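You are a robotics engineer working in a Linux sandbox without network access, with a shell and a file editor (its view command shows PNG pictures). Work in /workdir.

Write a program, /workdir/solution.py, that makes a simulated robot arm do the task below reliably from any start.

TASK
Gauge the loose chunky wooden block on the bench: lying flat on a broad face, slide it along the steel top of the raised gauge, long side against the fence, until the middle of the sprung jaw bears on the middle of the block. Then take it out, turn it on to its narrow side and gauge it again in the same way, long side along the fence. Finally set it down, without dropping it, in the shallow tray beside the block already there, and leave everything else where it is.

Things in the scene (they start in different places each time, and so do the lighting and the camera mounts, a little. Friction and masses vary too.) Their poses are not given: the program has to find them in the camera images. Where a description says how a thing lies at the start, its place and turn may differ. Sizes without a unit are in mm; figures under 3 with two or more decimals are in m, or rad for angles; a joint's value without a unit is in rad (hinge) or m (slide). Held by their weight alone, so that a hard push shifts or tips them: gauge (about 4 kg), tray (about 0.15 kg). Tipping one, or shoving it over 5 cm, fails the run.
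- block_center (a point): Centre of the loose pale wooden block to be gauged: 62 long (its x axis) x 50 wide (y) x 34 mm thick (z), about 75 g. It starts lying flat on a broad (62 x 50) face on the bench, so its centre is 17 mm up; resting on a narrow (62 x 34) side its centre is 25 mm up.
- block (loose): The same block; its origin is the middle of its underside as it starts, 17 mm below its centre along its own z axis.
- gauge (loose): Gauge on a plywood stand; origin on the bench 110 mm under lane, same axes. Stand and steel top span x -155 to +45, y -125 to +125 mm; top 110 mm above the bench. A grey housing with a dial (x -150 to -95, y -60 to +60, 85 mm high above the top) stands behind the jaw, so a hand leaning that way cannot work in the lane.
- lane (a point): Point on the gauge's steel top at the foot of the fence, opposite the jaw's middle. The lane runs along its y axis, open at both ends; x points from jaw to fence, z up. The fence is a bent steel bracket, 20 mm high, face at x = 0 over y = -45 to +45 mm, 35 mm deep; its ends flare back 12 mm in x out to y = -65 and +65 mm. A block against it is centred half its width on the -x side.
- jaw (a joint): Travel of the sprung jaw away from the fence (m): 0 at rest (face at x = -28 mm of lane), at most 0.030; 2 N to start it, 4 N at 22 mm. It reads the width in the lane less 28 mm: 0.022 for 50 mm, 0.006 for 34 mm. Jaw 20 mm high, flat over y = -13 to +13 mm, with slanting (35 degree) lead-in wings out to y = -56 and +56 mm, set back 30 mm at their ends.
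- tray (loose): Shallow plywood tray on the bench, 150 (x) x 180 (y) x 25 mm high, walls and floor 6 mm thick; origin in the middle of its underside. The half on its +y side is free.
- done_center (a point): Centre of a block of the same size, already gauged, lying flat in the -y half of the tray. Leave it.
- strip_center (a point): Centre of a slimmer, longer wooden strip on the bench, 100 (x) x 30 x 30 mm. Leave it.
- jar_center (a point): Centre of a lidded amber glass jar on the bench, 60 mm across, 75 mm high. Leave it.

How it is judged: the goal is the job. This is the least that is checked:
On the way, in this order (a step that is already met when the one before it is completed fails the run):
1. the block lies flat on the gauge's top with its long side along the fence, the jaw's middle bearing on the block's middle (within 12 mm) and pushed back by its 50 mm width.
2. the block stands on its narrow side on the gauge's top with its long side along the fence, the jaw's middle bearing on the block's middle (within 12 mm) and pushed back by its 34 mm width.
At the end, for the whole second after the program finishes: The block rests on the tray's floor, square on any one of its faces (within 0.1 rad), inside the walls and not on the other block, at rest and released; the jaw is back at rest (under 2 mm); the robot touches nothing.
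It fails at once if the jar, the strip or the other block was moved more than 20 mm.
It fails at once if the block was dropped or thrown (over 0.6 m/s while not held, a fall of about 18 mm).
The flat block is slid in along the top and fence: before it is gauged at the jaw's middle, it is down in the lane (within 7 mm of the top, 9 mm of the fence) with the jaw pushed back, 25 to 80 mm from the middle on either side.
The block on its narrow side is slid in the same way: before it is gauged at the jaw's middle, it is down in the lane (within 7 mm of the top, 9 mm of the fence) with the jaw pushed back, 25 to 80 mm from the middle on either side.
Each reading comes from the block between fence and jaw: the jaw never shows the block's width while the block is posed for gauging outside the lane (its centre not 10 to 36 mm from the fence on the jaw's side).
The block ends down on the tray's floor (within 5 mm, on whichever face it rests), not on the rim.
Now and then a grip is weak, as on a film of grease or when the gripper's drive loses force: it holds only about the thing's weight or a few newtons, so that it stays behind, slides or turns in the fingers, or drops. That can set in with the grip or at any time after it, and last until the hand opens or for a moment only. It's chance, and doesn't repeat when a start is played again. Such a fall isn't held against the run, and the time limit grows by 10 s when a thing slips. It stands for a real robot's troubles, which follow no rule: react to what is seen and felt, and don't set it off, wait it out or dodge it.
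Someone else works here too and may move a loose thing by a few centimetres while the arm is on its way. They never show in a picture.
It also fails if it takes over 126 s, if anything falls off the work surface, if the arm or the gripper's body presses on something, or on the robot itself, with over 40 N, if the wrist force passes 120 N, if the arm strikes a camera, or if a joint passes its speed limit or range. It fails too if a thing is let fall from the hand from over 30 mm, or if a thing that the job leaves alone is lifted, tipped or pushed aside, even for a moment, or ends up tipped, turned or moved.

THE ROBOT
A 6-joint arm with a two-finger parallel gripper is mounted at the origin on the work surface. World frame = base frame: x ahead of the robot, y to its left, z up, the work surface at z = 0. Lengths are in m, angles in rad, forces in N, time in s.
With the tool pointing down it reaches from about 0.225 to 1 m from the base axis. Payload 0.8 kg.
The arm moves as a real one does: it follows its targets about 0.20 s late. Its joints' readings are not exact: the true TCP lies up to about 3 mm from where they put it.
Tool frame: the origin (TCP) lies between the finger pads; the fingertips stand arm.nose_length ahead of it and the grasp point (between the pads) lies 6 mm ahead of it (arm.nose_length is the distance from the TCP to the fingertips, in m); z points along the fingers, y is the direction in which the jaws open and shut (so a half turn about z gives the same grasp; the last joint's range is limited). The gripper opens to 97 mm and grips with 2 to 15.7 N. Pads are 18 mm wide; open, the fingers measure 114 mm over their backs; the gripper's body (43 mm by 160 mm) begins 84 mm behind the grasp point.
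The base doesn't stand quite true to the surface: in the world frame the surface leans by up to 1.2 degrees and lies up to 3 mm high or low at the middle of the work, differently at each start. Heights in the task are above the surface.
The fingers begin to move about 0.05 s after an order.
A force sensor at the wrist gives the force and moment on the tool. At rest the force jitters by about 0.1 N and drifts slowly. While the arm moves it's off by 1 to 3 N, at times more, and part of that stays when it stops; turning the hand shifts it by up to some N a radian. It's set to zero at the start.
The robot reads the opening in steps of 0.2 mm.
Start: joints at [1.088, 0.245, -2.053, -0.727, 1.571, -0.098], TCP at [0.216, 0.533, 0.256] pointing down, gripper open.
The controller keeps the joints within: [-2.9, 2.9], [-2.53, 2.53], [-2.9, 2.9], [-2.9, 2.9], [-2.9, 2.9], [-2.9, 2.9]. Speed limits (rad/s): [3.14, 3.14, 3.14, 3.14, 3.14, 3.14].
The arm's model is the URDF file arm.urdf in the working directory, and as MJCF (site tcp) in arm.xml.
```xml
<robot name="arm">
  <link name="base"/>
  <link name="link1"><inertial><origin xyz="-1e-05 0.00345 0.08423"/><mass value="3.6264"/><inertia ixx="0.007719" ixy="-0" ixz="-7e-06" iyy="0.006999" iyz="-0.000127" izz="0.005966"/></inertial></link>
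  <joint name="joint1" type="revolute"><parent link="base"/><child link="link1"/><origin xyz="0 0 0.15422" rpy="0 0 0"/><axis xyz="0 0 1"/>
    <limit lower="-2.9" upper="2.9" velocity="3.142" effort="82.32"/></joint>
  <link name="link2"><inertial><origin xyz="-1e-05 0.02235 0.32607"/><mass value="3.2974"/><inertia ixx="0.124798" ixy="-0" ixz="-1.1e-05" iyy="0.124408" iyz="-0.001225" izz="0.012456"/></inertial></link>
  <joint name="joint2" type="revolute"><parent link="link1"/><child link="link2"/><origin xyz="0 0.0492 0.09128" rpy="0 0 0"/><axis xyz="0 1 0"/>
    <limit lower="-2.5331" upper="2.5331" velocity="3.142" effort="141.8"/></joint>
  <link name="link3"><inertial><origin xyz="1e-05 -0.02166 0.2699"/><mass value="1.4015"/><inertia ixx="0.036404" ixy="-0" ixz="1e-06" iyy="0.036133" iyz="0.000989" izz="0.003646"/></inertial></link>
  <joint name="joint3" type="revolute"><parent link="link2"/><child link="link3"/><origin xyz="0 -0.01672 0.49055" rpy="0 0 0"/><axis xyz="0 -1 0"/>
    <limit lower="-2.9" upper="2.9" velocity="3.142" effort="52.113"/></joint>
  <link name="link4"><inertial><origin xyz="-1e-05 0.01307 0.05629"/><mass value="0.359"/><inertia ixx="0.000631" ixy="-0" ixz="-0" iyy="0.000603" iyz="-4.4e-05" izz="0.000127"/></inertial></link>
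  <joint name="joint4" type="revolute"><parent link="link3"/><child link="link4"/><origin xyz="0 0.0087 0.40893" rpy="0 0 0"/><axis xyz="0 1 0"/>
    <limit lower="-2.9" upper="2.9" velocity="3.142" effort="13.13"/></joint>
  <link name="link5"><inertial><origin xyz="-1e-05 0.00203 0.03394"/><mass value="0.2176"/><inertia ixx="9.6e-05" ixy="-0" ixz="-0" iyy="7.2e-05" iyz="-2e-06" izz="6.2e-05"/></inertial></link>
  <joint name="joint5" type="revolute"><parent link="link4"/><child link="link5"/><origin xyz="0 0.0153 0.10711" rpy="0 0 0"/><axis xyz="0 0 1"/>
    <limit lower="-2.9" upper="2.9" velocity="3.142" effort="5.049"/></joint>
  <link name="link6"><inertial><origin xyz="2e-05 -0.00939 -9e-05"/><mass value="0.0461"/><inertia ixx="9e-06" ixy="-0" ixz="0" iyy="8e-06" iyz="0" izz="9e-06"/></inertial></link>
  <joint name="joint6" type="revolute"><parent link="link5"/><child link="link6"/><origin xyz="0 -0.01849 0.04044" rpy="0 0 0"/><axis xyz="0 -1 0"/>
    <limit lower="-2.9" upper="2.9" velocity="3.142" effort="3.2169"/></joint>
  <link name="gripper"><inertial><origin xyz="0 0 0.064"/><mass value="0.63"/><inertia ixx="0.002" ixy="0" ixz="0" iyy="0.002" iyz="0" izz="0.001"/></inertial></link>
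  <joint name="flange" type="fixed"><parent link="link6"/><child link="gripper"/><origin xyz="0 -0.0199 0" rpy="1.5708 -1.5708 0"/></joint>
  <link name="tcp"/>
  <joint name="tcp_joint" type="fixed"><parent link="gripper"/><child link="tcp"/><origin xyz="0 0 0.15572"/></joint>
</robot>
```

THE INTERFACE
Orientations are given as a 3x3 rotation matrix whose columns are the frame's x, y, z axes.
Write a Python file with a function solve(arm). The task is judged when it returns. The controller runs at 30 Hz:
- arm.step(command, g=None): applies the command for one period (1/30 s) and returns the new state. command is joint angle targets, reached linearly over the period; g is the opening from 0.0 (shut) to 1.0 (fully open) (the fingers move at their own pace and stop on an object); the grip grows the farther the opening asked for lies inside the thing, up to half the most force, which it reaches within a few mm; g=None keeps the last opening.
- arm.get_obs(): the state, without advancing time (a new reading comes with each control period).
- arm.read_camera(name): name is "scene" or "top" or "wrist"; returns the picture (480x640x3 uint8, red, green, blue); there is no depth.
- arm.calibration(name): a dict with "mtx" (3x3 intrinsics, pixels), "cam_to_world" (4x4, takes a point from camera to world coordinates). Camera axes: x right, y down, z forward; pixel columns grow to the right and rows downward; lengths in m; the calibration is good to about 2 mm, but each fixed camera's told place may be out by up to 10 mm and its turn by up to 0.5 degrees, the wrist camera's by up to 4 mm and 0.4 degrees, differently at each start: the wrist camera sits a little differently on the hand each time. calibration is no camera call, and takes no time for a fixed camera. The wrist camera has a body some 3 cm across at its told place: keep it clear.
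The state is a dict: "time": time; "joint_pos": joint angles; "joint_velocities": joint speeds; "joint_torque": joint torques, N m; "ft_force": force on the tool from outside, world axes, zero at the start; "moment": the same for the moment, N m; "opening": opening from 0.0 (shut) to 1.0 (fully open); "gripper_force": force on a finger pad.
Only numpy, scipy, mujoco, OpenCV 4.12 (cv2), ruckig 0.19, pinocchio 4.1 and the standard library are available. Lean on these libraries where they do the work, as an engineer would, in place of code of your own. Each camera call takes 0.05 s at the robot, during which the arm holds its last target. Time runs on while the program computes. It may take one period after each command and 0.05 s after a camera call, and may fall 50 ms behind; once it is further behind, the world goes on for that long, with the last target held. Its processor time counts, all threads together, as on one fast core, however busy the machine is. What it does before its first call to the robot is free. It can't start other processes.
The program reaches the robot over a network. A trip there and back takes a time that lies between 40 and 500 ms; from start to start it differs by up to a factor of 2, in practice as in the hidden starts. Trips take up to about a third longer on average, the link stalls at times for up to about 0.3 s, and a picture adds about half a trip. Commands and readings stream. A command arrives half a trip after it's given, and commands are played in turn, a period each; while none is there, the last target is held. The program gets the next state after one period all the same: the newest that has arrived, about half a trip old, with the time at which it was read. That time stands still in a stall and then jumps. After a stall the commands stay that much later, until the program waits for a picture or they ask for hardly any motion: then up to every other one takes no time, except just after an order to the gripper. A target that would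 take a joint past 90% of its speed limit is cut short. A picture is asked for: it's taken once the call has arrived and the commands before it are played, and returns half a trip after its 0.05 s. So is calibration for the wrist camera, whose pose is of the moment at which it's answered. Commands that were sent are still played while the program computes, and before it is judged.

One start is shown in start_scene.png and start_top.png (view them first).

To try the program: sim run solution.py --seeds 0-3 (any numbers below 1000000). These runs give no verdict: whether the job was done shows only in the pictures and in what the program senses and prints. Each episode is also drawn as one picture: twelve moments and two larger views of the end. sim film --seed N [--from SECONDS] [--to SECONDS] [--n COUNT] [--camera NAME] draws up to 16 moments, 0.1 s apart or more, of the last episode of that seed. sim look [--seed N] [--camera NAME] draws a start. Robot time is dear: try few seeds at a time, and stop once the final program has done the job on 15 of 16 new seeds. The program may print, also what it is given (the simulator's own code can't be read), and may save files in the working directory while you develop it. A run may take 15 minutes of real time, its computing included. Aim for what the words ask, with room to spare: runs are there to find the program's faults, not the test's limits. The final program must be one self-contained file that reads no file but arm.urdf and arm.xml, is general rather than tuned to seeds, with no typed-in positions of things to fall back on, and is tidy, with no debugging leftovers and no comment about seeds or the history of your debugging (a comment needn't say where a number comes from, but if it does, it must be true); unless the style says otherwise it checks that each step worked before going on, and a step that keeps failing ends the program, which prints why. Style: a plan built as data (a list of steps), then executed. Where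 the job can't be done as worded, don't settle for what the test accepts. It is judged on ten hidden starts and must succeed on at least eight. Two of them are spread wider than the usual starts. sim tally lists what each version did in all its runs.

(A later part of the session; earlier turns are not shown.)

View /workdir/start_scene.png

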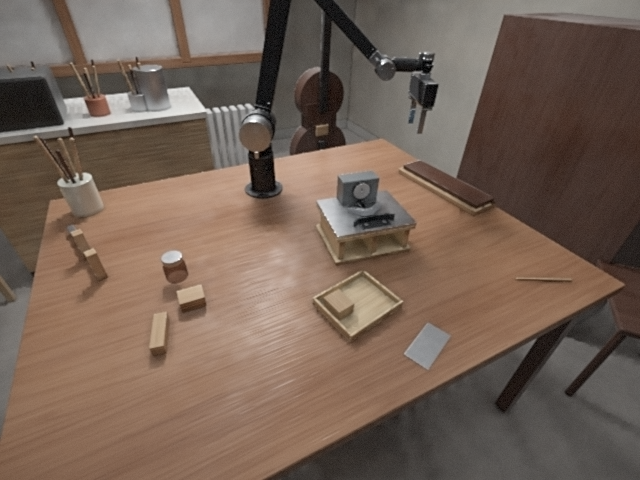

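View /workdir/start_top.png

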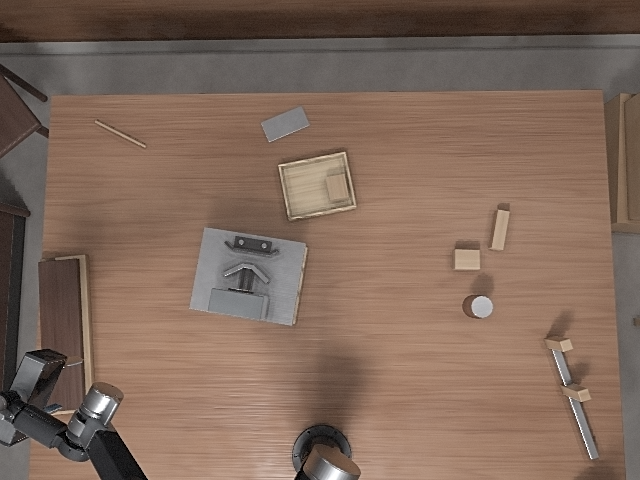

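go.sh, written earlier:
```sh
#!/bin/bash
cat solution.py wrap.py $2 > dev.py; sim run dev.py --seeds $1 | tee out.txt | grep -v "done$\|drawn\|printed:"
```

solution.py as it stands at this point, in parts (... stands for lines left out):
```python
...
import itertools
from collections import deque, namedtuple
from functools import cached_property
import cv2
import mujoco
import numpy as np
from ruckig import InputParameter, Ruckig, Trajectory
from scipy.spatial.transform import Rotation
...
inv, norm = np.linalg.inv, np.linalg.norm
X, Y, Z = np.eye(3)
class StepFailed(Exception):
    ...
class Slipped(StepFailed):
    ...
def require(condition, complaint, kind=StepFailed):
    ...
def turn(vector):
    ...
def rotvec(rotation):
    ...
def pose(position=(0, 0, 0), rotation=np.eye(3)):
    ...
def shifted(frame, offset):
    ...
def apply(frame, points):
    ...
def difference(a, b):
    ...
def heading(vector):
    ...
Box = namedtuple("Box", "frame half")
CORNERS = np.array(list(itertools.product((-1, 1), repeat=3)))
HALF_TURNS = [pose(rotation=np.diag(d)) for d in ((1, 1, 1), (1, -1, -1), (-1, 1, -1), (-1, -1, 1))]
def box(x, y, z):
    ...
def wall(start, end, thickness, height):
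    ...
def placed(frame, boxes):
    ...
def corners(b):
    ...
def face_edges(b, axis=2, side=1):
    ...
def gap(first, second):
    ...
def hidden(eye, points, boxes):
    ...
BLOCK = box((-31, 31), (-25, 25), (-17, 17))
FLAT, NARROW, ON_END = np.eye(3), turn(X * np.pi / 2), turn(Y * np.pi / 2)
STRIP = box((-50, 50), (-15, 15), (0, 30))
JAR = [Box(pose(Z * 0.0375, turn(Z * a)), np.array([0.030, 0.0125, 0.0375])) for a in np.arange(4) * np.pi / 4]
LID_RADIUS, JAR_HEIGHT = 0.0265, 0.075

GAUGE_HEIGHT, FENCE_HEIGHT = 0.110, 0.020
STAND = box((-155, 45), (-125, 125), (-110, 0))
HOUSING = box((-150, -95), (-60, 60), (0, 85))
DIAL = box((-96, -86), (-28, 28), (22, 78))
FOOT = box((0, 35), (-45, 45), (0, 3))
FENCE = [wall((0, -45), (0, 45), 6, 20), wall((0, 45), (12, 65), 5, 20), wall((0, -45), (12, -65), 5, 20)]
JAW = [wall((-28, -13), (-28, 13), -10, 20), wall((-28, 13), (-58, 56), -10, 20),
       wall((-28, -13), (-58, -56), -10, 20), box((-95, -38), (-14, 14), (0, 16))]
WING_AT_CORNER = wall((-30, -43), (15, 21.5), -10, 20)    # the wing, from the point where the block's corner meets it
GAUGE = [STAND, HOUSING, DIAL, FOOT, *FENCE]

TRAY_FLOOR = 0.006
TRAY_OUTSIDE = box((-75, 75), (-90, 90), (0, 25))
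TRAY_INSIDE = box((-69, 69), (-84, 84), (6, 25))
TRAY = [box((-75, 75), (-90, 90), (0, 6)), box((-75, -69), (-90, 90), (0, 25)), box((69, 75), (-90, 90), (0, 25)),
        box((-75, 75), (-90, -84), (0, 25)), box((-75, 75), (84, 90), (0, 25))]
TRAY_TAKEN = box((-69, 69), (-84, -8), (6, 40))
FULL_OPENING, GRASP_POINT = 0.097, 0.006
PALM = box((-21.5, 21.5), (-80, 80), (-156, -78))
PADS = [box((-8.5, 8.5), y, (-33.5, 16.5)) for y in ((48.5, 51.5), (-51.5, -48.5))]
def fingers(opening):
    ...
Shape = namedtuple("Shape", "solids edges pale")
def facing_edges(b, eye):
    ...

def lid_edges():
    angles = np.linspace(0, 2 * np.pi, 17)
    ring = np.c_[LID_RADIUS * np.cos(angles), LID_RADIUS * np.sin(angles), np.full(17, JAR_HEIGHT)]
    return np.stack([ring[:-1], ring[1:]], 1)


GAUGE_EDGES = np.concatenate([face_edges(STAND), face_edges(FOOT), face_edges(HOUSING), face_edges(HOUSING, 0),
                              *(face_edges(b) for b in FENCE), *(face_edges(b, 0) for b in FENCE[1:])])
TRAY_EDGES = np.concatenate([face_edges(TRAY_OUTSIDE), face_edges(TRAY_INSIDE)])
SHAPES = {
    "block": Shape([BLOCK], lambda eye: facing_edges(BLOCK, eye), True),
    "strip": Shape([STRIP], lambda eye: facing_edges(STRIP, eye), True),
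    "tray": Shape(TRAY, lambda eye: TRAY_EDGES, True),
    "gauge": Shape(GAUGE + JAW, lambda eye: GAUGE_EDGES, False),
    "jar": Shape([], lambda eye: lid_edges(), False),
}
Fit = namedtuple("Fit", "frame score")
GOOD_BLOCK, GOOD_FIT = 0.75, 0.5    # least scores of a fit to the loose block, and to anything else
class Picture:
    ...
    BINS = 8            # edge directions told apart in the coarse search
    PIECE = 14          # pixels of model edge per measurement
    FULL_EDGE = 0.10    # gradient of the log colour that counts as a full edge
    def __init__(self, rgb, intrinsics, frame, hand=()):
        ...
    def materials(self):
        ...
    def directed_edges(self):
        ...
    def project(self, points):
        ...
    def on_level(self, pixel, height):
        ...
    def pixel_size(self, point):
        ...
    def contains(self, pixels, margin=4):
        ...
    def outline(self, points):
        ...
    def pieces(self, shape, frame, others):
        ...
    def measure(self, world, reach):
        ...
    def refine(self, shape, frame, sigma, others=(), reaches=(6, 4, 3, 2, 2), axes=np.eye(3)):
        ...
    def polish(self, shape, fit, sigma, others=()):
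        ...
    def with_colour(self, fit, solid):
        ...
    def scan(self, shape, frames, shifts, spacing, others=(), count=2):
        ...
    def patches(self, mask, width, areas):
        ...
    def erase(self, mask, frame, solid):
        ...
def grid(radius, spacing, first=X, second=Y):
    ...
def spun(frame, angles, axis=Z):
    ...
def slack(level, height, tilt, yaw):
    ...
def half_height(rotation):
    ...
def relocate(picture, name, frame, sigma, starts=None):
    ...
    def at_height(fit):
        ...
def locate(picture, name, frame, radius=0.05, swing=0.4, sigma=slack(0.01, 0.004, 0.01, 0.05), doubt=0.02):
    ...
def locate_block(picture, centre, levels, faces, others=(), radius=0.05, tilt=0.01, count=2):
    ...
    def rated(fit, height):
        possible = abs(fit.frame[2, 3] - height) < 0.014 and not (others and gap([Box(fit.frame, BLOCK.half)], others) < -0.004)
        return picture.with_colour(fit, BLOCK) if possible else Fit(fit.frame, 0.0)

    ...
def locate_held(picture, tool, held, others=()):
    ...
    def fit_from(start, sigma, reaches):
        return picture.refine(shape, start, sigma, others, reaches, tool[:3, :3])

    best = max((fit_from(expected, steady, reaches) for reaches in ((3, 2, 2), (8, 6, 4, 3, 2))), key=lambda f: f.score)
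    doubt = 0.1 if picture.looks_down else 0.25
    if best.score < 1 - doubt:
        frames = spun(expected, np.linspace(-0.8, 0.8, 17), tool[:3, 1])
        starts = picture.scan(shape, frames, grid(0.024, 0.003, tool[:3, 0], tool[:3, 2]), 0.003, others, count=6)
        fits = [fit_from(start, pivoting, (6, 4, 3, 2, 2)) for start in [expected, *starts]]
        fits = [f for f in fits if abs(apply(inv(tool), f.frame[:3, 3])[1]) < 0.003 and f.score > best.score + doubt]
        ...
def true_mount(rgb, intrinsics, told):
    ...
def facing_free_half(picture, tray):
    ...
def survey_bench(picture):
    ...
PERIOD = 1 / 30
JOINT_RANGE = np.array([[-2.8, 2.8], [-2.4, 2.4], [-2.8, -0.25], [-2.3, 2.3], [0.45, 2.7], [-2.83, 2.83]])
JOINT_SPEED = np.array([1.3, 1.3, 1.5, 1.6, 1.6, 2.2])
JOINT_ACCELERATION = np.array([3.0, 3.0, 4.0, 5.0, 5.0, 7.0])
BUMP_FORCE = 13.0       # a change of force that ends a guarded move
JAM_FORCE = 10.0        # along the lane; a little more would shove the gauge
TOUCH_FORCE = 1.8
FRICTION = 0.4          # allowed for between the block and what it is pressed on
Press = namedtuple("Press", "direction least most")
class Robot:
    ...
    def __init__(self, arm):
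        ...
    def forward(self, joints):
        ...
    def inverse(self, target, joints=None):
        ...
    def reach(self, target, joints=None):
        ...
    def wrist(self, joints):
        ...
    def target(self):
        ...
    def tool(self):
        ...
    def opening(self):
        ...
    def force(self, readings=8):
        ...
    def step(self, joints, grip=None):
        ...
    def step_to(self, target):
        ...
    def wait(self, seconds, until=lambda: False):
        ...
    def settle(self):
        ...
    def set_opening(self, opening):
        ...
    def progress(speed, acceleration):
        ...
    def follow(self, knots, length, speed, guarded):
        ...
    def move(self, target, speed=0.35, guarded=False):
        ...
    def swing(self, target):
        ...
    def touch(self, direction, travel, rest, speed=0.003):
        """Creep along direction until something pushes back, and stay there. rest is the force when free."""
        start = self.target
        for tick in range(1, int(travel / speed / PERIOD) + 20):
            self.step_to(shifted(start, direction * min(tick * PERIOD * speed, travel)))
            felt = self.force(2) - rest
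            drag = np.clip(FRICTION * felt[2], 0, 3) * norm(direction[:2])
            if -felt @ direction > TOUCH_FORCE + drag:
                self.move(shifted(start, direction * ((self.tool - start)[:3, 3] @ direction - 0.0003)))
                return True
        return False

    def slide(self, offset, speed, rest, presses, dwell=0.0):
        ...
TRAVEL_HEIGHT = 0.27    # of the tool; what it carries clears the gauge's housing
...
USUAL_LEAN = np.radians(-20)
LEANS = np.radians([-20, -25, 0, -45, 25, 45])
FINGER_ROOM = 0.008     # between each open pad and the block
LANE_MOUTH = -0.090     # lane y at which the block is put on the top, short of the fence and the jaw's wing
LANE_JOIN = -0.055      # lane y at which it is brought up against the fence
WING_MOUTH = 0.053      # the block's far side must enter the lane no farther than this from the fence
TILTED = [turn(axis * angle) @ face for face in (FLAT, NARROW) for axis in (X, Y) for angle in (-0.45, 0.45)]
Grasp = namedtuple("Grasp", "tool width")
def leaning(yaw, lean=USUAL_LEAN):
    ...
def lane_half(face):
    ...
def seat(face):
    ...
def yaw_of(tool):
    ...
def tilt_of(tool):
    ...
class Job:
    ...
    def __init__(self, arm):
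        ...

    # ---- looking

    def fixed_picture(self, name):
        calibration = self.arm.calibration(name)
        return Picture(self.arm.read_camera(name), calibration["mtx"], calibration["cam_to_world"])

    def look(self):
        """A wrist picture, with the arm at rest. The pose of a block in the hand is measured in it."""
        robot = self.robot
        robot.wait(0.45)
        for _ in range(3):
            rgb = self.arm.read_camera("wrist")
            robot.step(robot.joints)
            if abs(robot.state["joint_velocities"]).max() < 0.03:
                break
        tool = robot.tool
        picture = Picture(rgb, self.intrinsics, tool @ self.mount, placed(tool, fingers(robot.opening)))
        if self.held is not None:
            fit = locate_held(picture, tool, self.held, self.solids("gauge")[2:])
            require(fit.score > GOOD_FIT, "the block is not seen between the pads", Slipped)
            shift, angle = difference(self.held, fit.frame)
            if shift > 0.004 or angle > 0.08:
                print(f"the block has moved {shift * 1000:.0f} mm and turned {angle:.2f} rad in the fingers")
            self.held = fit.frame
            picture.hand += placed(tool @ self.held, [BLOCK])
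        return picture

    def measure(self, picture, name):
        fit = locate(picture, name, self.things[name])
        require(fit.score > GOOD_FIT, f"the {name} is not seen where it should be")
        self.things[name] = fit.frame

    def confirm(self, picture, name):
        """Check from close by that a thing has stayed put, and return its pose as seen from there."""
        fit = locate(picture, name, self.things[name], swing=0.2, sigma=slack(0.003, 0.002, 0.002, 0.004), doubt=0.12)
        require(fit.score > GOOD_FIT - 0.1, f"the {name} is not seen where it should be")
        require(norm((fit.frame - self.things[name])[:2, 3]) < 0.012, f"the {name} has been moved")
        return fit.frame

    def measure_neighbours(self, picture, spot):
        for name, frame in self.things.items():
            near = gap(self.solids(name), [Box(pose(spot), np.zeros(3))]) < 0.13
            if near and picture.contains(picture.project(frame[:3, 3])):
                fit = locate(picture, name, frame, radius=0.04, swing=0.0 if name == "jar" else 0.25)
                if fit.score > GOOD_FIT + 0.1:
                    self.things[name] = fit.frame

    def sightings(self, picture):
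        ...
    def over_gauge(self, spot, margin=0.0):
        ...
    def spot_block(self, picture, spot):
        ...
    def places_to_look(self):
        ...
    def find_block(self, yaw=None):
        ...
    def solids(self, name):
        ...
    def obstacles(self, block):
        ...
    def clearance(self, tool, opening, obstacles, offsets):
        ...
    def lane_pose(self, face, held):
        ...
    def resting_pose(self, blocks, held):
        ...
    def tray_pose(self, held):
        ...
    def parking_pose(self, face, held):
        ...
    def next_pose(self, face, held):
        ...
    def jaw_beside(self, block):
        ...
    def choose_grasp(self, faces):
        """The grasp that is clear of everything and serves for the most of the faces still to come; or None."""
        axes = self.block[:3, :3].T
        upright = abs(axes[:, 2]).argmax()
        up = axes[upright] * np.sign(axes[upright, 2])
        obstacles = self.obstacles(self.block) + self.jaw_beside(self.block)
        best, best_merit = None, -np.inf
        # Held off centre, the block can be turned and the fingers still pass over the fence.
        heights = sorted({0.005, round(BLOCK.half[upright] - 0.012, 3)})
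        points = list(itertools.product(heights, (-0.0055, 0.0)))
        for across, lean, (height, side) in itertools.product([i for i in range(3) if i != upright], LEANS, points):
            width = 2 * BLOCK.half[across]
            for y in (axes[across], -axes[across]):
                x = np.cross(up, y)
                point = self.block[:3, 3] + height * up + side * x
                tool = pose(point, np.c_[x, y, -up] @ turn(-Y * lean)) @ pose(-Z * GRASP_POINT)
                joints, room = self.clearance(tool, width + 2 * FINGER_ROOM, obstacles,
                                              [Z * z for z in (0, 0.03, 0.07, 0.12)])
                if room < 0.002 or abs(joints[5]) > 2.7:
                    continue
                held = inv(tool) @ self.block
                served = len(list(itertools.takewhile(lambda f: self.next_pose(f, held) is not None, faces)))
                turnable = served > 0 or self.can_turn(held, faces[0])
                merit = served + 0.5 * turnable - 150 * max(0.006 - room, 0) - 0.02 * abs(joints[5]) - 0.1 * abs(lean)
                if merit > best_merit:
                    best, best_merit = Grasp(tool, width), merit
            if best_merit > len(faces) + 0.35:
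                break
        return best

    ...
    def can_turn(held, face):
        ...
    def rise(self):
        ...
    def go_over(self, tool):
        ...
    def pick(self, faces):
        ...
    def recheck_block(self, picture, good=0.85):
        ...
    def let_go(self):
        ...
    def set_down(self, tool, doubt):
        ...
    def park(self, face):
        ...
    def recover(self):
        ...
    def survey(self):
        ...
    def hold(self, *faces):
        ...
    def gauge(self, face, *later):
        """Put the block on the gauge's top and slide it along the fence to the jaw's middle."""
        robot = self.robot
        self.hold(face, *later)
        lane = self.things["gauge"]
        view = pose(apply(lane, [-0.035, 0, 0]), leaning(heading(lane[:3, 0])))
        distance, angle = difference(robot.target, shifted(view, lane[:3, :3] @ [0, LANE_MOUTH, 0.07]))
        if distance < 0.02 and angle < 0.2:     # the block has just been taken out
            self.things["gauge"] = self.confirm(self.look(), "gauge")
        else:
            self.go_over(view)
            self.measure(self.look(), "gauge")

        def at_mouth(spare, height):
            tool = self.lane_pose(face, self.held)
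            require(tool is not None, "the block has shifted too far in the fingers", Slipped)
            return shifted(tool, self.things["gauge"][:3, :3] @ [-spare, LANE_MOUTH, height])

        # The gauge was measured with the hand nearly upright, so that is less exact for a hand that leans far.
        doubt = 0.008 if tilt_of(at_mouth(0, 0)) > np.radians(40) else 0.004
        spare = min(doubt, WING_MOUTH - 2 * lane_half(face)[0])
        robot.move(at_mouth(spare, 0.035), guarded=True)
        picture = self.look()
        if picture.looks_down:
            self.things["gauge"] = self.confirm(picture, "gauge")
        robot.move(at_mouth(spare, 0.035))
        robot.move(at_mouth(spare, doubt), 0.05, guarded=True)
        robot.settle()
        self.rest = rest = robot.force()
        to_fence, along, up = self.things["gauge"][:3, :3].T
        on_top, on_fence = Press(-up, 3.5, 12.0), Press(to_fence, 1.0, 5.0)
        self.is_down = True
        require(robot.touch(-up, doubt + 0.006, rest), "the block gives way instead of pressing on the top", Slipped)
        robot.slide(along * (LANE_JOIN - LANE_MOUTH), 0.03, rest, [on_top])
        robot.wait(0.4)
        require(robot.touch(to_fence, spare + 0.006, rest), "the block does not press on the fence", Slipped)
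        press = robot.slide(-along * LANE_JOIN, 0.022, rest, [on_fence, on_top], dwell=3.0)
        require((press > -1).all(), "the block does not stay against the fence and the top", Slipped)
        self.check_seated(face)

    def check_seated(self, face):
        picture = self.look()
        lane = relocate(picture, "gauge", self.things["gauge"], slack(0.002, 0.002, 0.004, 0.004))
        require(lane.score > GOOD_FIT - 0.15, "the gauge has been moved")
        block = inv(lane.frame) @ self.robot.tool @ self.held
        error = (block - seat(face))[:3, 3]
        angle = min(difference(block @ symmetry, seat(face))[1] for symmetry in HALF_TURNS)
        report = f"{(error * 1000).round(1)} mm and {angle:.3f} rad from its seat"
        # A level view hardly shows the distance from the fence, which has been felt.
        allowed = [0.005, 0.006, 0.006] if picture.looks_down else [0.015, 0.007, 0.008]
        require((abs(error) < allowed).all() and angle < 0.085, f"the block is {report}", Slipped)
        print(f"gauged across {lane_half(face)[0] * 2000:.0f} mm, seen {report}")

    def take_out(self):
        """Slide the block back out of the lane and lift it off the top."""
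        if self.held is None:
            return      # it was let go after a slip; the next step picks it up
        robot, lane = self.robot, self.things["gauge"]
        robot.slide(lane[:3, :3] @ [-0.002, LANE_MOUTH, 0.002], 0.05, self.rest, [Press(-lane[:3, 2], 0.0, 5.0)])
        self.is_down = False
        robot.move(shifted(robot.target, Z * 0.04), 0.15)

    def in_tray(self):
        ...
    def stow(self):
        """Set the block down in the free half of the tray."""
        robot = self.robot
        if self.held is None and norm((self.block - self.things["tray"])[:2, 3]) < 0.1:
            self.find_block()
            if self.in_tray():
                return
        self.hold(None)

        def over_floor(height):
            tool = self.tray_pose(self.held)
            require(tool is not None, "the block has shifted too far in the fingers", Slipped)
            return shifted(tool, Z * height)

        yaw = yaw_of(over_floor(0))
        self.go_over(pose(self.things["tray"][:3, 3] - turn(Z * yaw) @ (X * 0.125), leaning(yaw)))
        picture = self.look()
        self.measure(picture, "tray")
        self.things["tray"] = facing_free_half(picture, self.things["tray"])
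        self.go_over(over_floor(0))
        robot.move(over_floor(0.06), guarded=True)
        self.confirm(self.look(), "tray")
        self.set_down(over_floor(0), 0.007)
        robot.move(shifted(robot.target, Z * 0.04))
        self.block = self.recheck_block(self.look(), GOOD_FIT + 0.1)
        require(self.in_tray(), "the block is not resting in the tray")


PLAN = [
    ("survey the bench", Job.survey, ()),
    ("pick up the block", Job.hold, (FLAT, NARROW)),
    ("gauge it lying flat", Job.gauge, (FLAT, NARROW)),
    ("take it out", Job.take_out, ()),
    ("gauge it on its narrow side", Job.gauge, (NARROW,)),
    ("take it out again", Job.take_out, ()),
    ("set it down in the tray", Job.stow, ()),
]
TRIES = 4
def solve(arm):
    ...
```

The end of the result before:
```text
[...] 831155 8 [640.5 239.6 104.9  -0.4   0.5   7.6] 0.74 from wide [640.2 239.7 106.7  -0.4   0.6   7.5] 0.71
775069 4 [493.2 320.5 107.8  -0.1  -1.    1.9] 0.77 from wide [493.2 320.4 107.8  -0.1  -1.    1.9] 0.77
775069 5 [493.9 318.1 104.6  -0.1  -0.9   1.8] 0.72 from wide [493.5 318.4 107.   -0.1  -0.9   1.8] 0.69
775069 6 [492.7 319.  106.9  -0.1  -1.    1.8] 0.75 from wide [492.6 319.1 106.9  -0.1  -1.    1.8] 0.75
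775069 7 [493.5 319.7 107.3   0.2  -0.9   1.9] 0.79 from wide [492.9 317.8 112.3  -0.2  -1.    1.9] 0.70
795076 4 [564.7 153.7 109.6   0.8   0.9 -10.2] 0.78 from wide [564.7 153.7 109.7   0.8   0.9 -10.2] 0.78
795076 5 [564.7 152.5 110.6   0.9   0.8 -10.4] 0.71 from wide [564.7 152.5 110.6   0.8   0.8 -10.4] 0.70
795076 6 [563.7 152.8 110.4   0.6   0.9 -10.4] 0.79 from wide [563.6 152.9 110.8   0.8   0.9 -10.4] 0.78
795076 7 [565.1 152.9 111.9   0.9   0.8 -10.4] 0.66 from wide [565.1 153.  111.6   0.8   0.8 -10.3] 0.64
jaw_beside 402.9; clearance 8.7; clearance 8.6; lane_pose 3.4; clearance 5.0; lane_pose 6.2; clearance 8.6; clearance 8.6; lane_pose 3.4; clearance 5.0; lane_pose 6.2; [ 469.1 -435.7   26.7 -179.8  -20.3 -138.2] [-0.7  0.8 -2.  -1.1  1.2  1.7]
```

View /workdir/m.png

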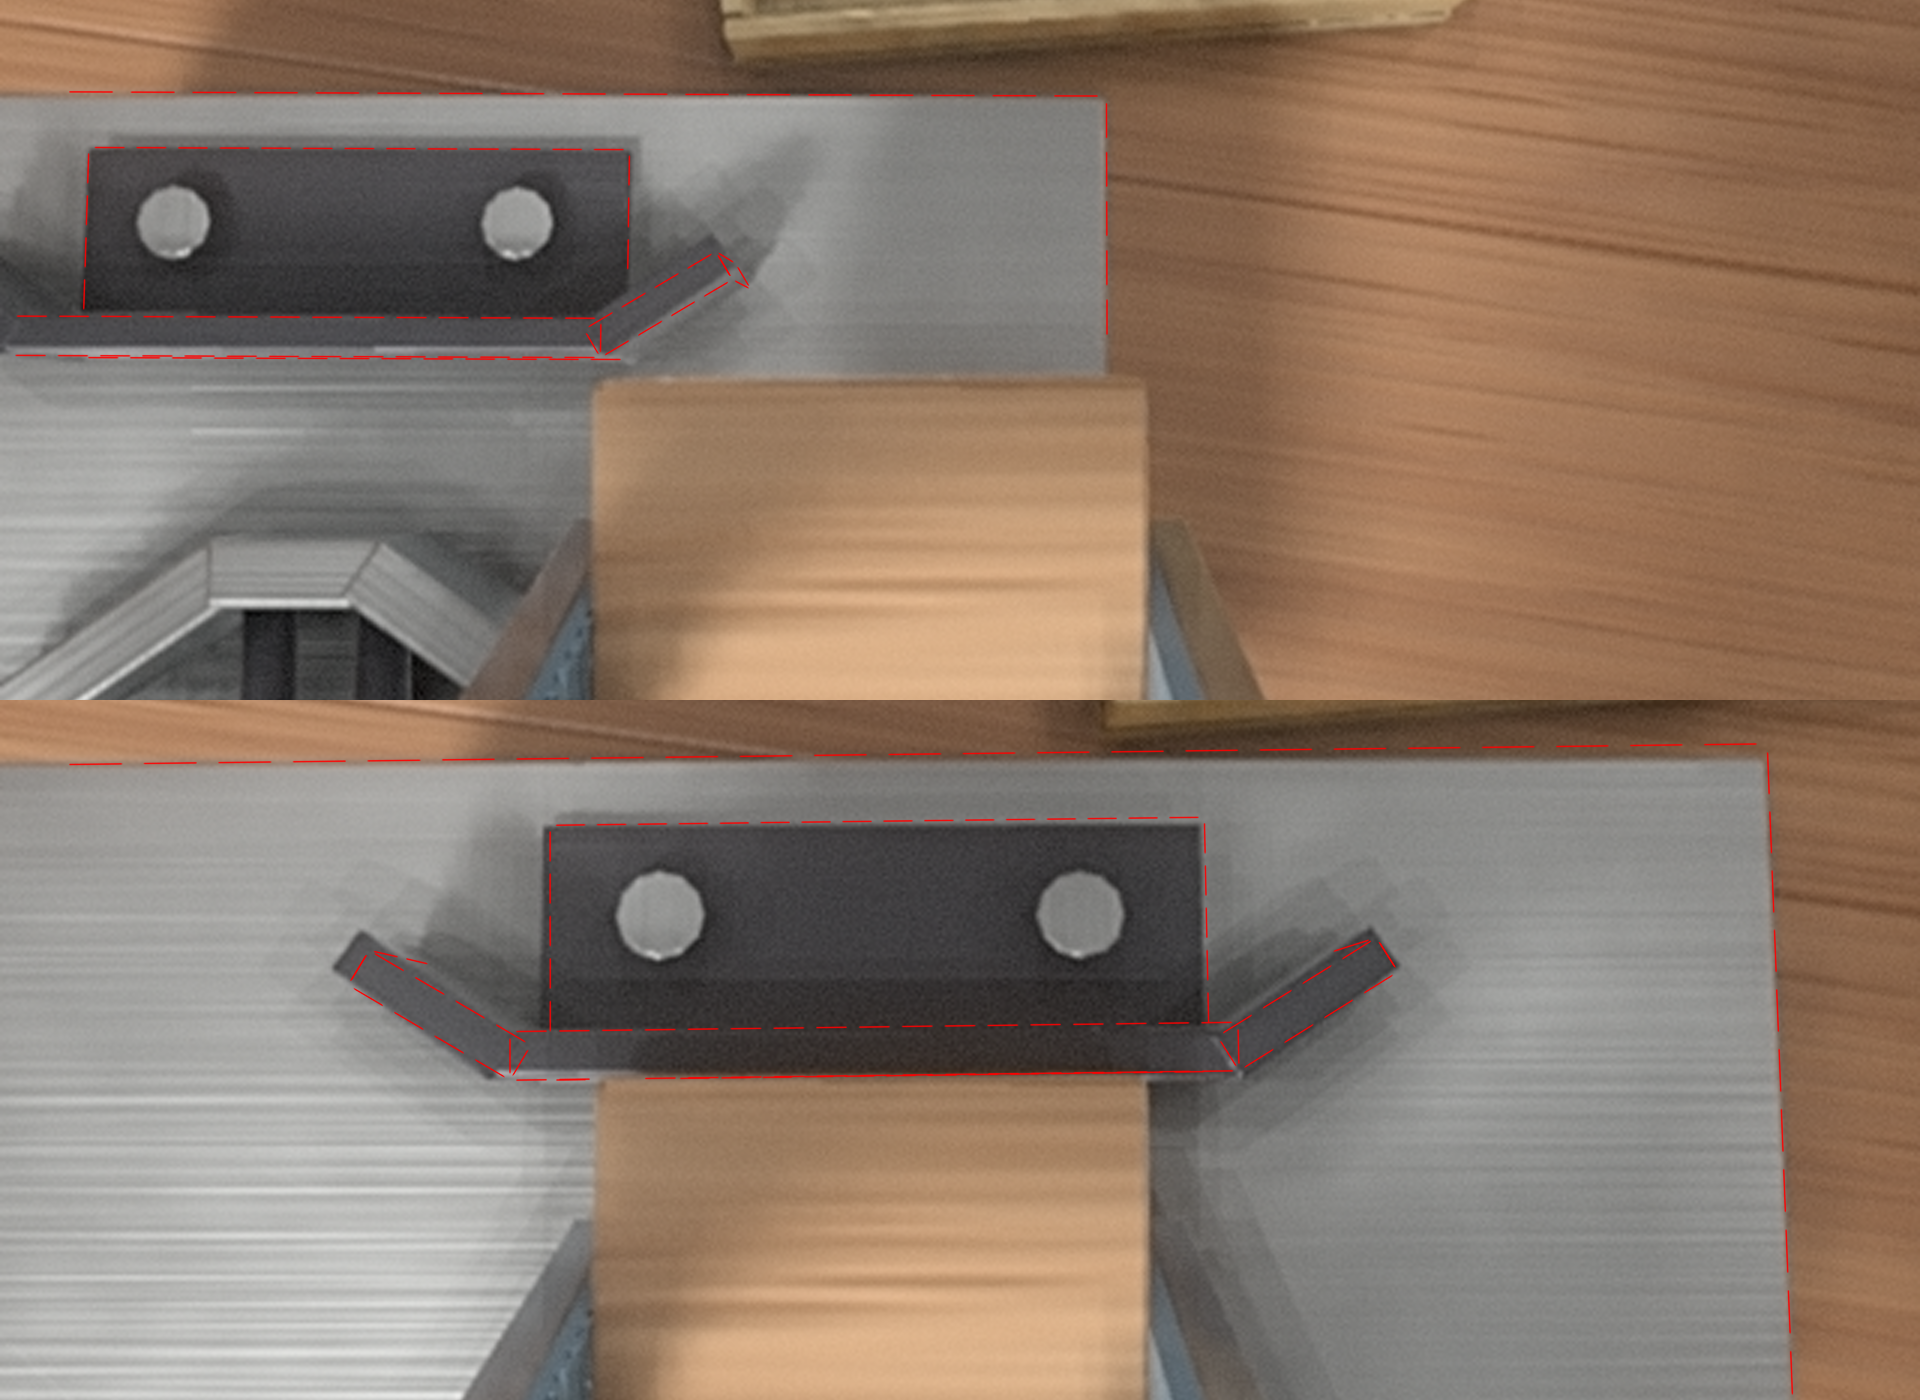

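```bash
cd /workdir; python - <<'E'
exec(open('ed.py').read())
rep("wall((0, 45), (12, 65), 5, 20), wall((0, -45), (12, -65), 5, 20)","wall((0, 45), (12, 65), 6, 20), wall((0, -45), (12, -65), 6, 20)")
cut("GAUGE_EDGES = ","TRAY_EDGES",'''def fence_edges():
    """The long edges of the fence's top, and the edges of its two free ends."""
    tops = np.concatenate([face_edges(b) for b in FENCE])
    return np.concatenate([tops[norm(tops[:, 1] - tops[:, 0], axis=1) > 0.01], *(face_edges(b, 0) for b in FENCE[1:])])


GAUGE_EDGES = np.concatenate([face_edges(STAND), face_edges(FOOT), face_edges(HOUSING), face_edges(HOUSING, 0),
                              fence_edges()])
''')
cut("    def confirm(","    def measure_neighbours",'''    def confirm(self, picture, name, allowed):
        """Check from close by, where too little is in view for a better pose, that a thing has stayed put."""
        fit = locate(picture, name, self.things[name], swing=0.2, sigma=slack(0.003, 0.002, 0.002, 0.004), doubt=0.12)
        require(fit.score > GOOD_FIT - 0.1, f"the {name} is not seen where it should be")
        require(norm((fit.frame - self.things[name])[:2, 3]) < allowed, f"the {name} has been moved")

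''')
rep('self.things["gauge"] = self.confirm(self.look(), "gauge")','self.confirm(self.look(), "gauge", 0.006)')
rep('self.things["gauge"] = self.confirm(picture, "gauge")','self.confirm(picture, "gauge", 0.006)')
rep('self.confirm(self.look(), "tray")','self.confirm(self.look(track=False), "tray", 0.013)   # pale on pale, the held block is not told well')
rep("    def look(self):","    def look(self, track=True):")
rep('''The pose of a block in the hand is measured in it."""''','''With track, the pose of a block in the hand is measured in it."""''')
cut("        if self.held is not None:\n            fit = locate_held","        return picture",'''        if self.held is not None and track:
            fit = locate_held(picture, tool, self.held, self.solids("gauge")[2:])
            require(fit.score > GOOD_FIT, "the block is not seen between the pads", Slipped)
            shift, angle = difference(self.held, fit.frame)
            if shift > 0.004 or angle > 0.08:
                print(f"the block has moved {shift * 1000:.0f} mm and turned {angle:.2f} rad in the fingers")
            self.held = fit.frame
        if self.held is not None:
            picture.hand += placed(tool @ self.held, [BLOCK])
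''')
rep("and f.score > best.score + doubt]","and f.score > needed]")
rep("        fits = [f for f in fits if abs(apply","        needed = max(best.score + doubt, 0.75 if best.score > GOOD_FIT else 0)\n        fits = [f for f in fits if abs(apply")
rep("allowed = [0.005, 0.006, 0.006] if picture.looks_down else [0.015, 0.007, 0.008]","allowed = [0.005 if picture.looks_down else 0.015, 0.007, 0.007]")
rep("@ direction - 0.0003)))","@ direction + 0.0003)))")
rep("Press(to_fence, 1.0, 5.0)","Press(to_fence, 1.0, 7.0)");rep("Press(-up, 3.5, 12.0)","Press(-up, 3.5, 14.0)")
rep("""        robot.slide(lane[:3, :3] @ [-0.002, LANE_MOUTH, 0.002], 0.05, self.rest, [Press(-lane[:3, 2], 0.0, 5.0)])
""","""        robot.move(shifted(robot.tool, lane[:3, :3] @ [-0.002, 0, 0.0025]), 0.02)
        robot.slide(lane[:3, 1] * LANE_MOUTH, 0.06, self.rest, [Press(-lane[:3, 2], -np.inf, 3.0)])
""")
rep("merit = served + 0.5 * turnable - 150 * max(0.006 - room, 0) - 0.02 * abs(joints[5]) - 0.1 * abs(lean)","effort = 0.015 * abs(joints[5] - self.robot.joints[5]) + 0.01 * abs(joints[5]) + 0.1 * abs(lean)\n                merit = served + 0.5 * turnable - 150 * max(0.006 - room, 0) - effort")
save()
E
cat > inj.py <<'E'

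# ---- fault injection: open the fingers for a moment at a chosen point
import os
def _install(arm_kind):
    pass
FAULT=open('/workdir/fault.txt').read().split()
ST=dict(done=False,t0=None,n=0)
_st2=Robot.step
def st2(self,q,g=None):
    j=J[0]
    if not ST['done'] and self.gripped:
        T=self.forward(q);rel=apply(inv(j.things['gauge']),T[:3,3]);tr=apply(inv(j.things['tray']),T[:3,3]);ng=sum('gauged across' in x for x in LOG['txt'])
        c=dict(carry=T[2,3]>.2, wide=abs(rel[0]+.035)<.003 and abs(rel[1])<.003 and rel[2]>.1, turn=ng==1 and tilt_of(T)>.8, totray=ng==2 and rel[1]<-.17,
               tray=ng==2 and norm(tr[:2])<.06 and tr[2]<.1, lane=ng==1 and tilt_of(T)>1 and rel[1]>-.04)[FAULT[0]]
        if c: ST['done']=True;ST['n']=9;g=.85;note('FAULT',FAULT[0]);ST['g']=(self.gripped-.012)/.097
    elif ST['n']:
        ST['n']-=1
        if not ST['n']: g=ST['g']
    _st2(self,q,g)
Robot.step=st2
E
echo carry > fault.txt; ./go.sh 11 inj.py;  echo turn > fault.txt; ./go.sh 12 inj.py
```

```text
seed 11: ran (89.31 s, 2.72 s of it while the program computed)
  peaks (forces smoothed over 0.04 s; joint_speed as a share of its limit): {'wrist_N': 20.1, 'joint_speed': 0.34}
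    log 049838
     11.9 s  gauge it lying flat: the block has left the fingers
     39.0 s  gauge it lying flat: the block is [ 0.3 -7.6 -1.2] mm and 0.003 rad from its seat
     63.6 s  gauge it lying flat: the block is [ 0.5 -7.8 -1.1] mm and 0.007 rad from its seat
     87.7 s  gauge it lying flat: the block is [ 0.2 -7.8 -1.1] mm and 0.010 rad from its seat
    giving up: could not gauge it lying flat in 4 tries
1 run
seed 12: ran (80.73 s, 2.77 s of it while the program computed)
  peaks (forces smoothed over 0.04 s; joint_speed as a share of its limit): {'wrist_N': 17.62, 'joint_speed': 0.56}
    log 844804
    gauged across 50 mm, seen [-0.2  1.6 -0.5] mm and 0.007 rad from its seat
     34.7 s  gauge it on its narrow side: the block has left the fingers
    gauged across 34 mm, seen [-0.3 -3.3 -0.7] mm and 0.008 rad from its seat
1 run
```

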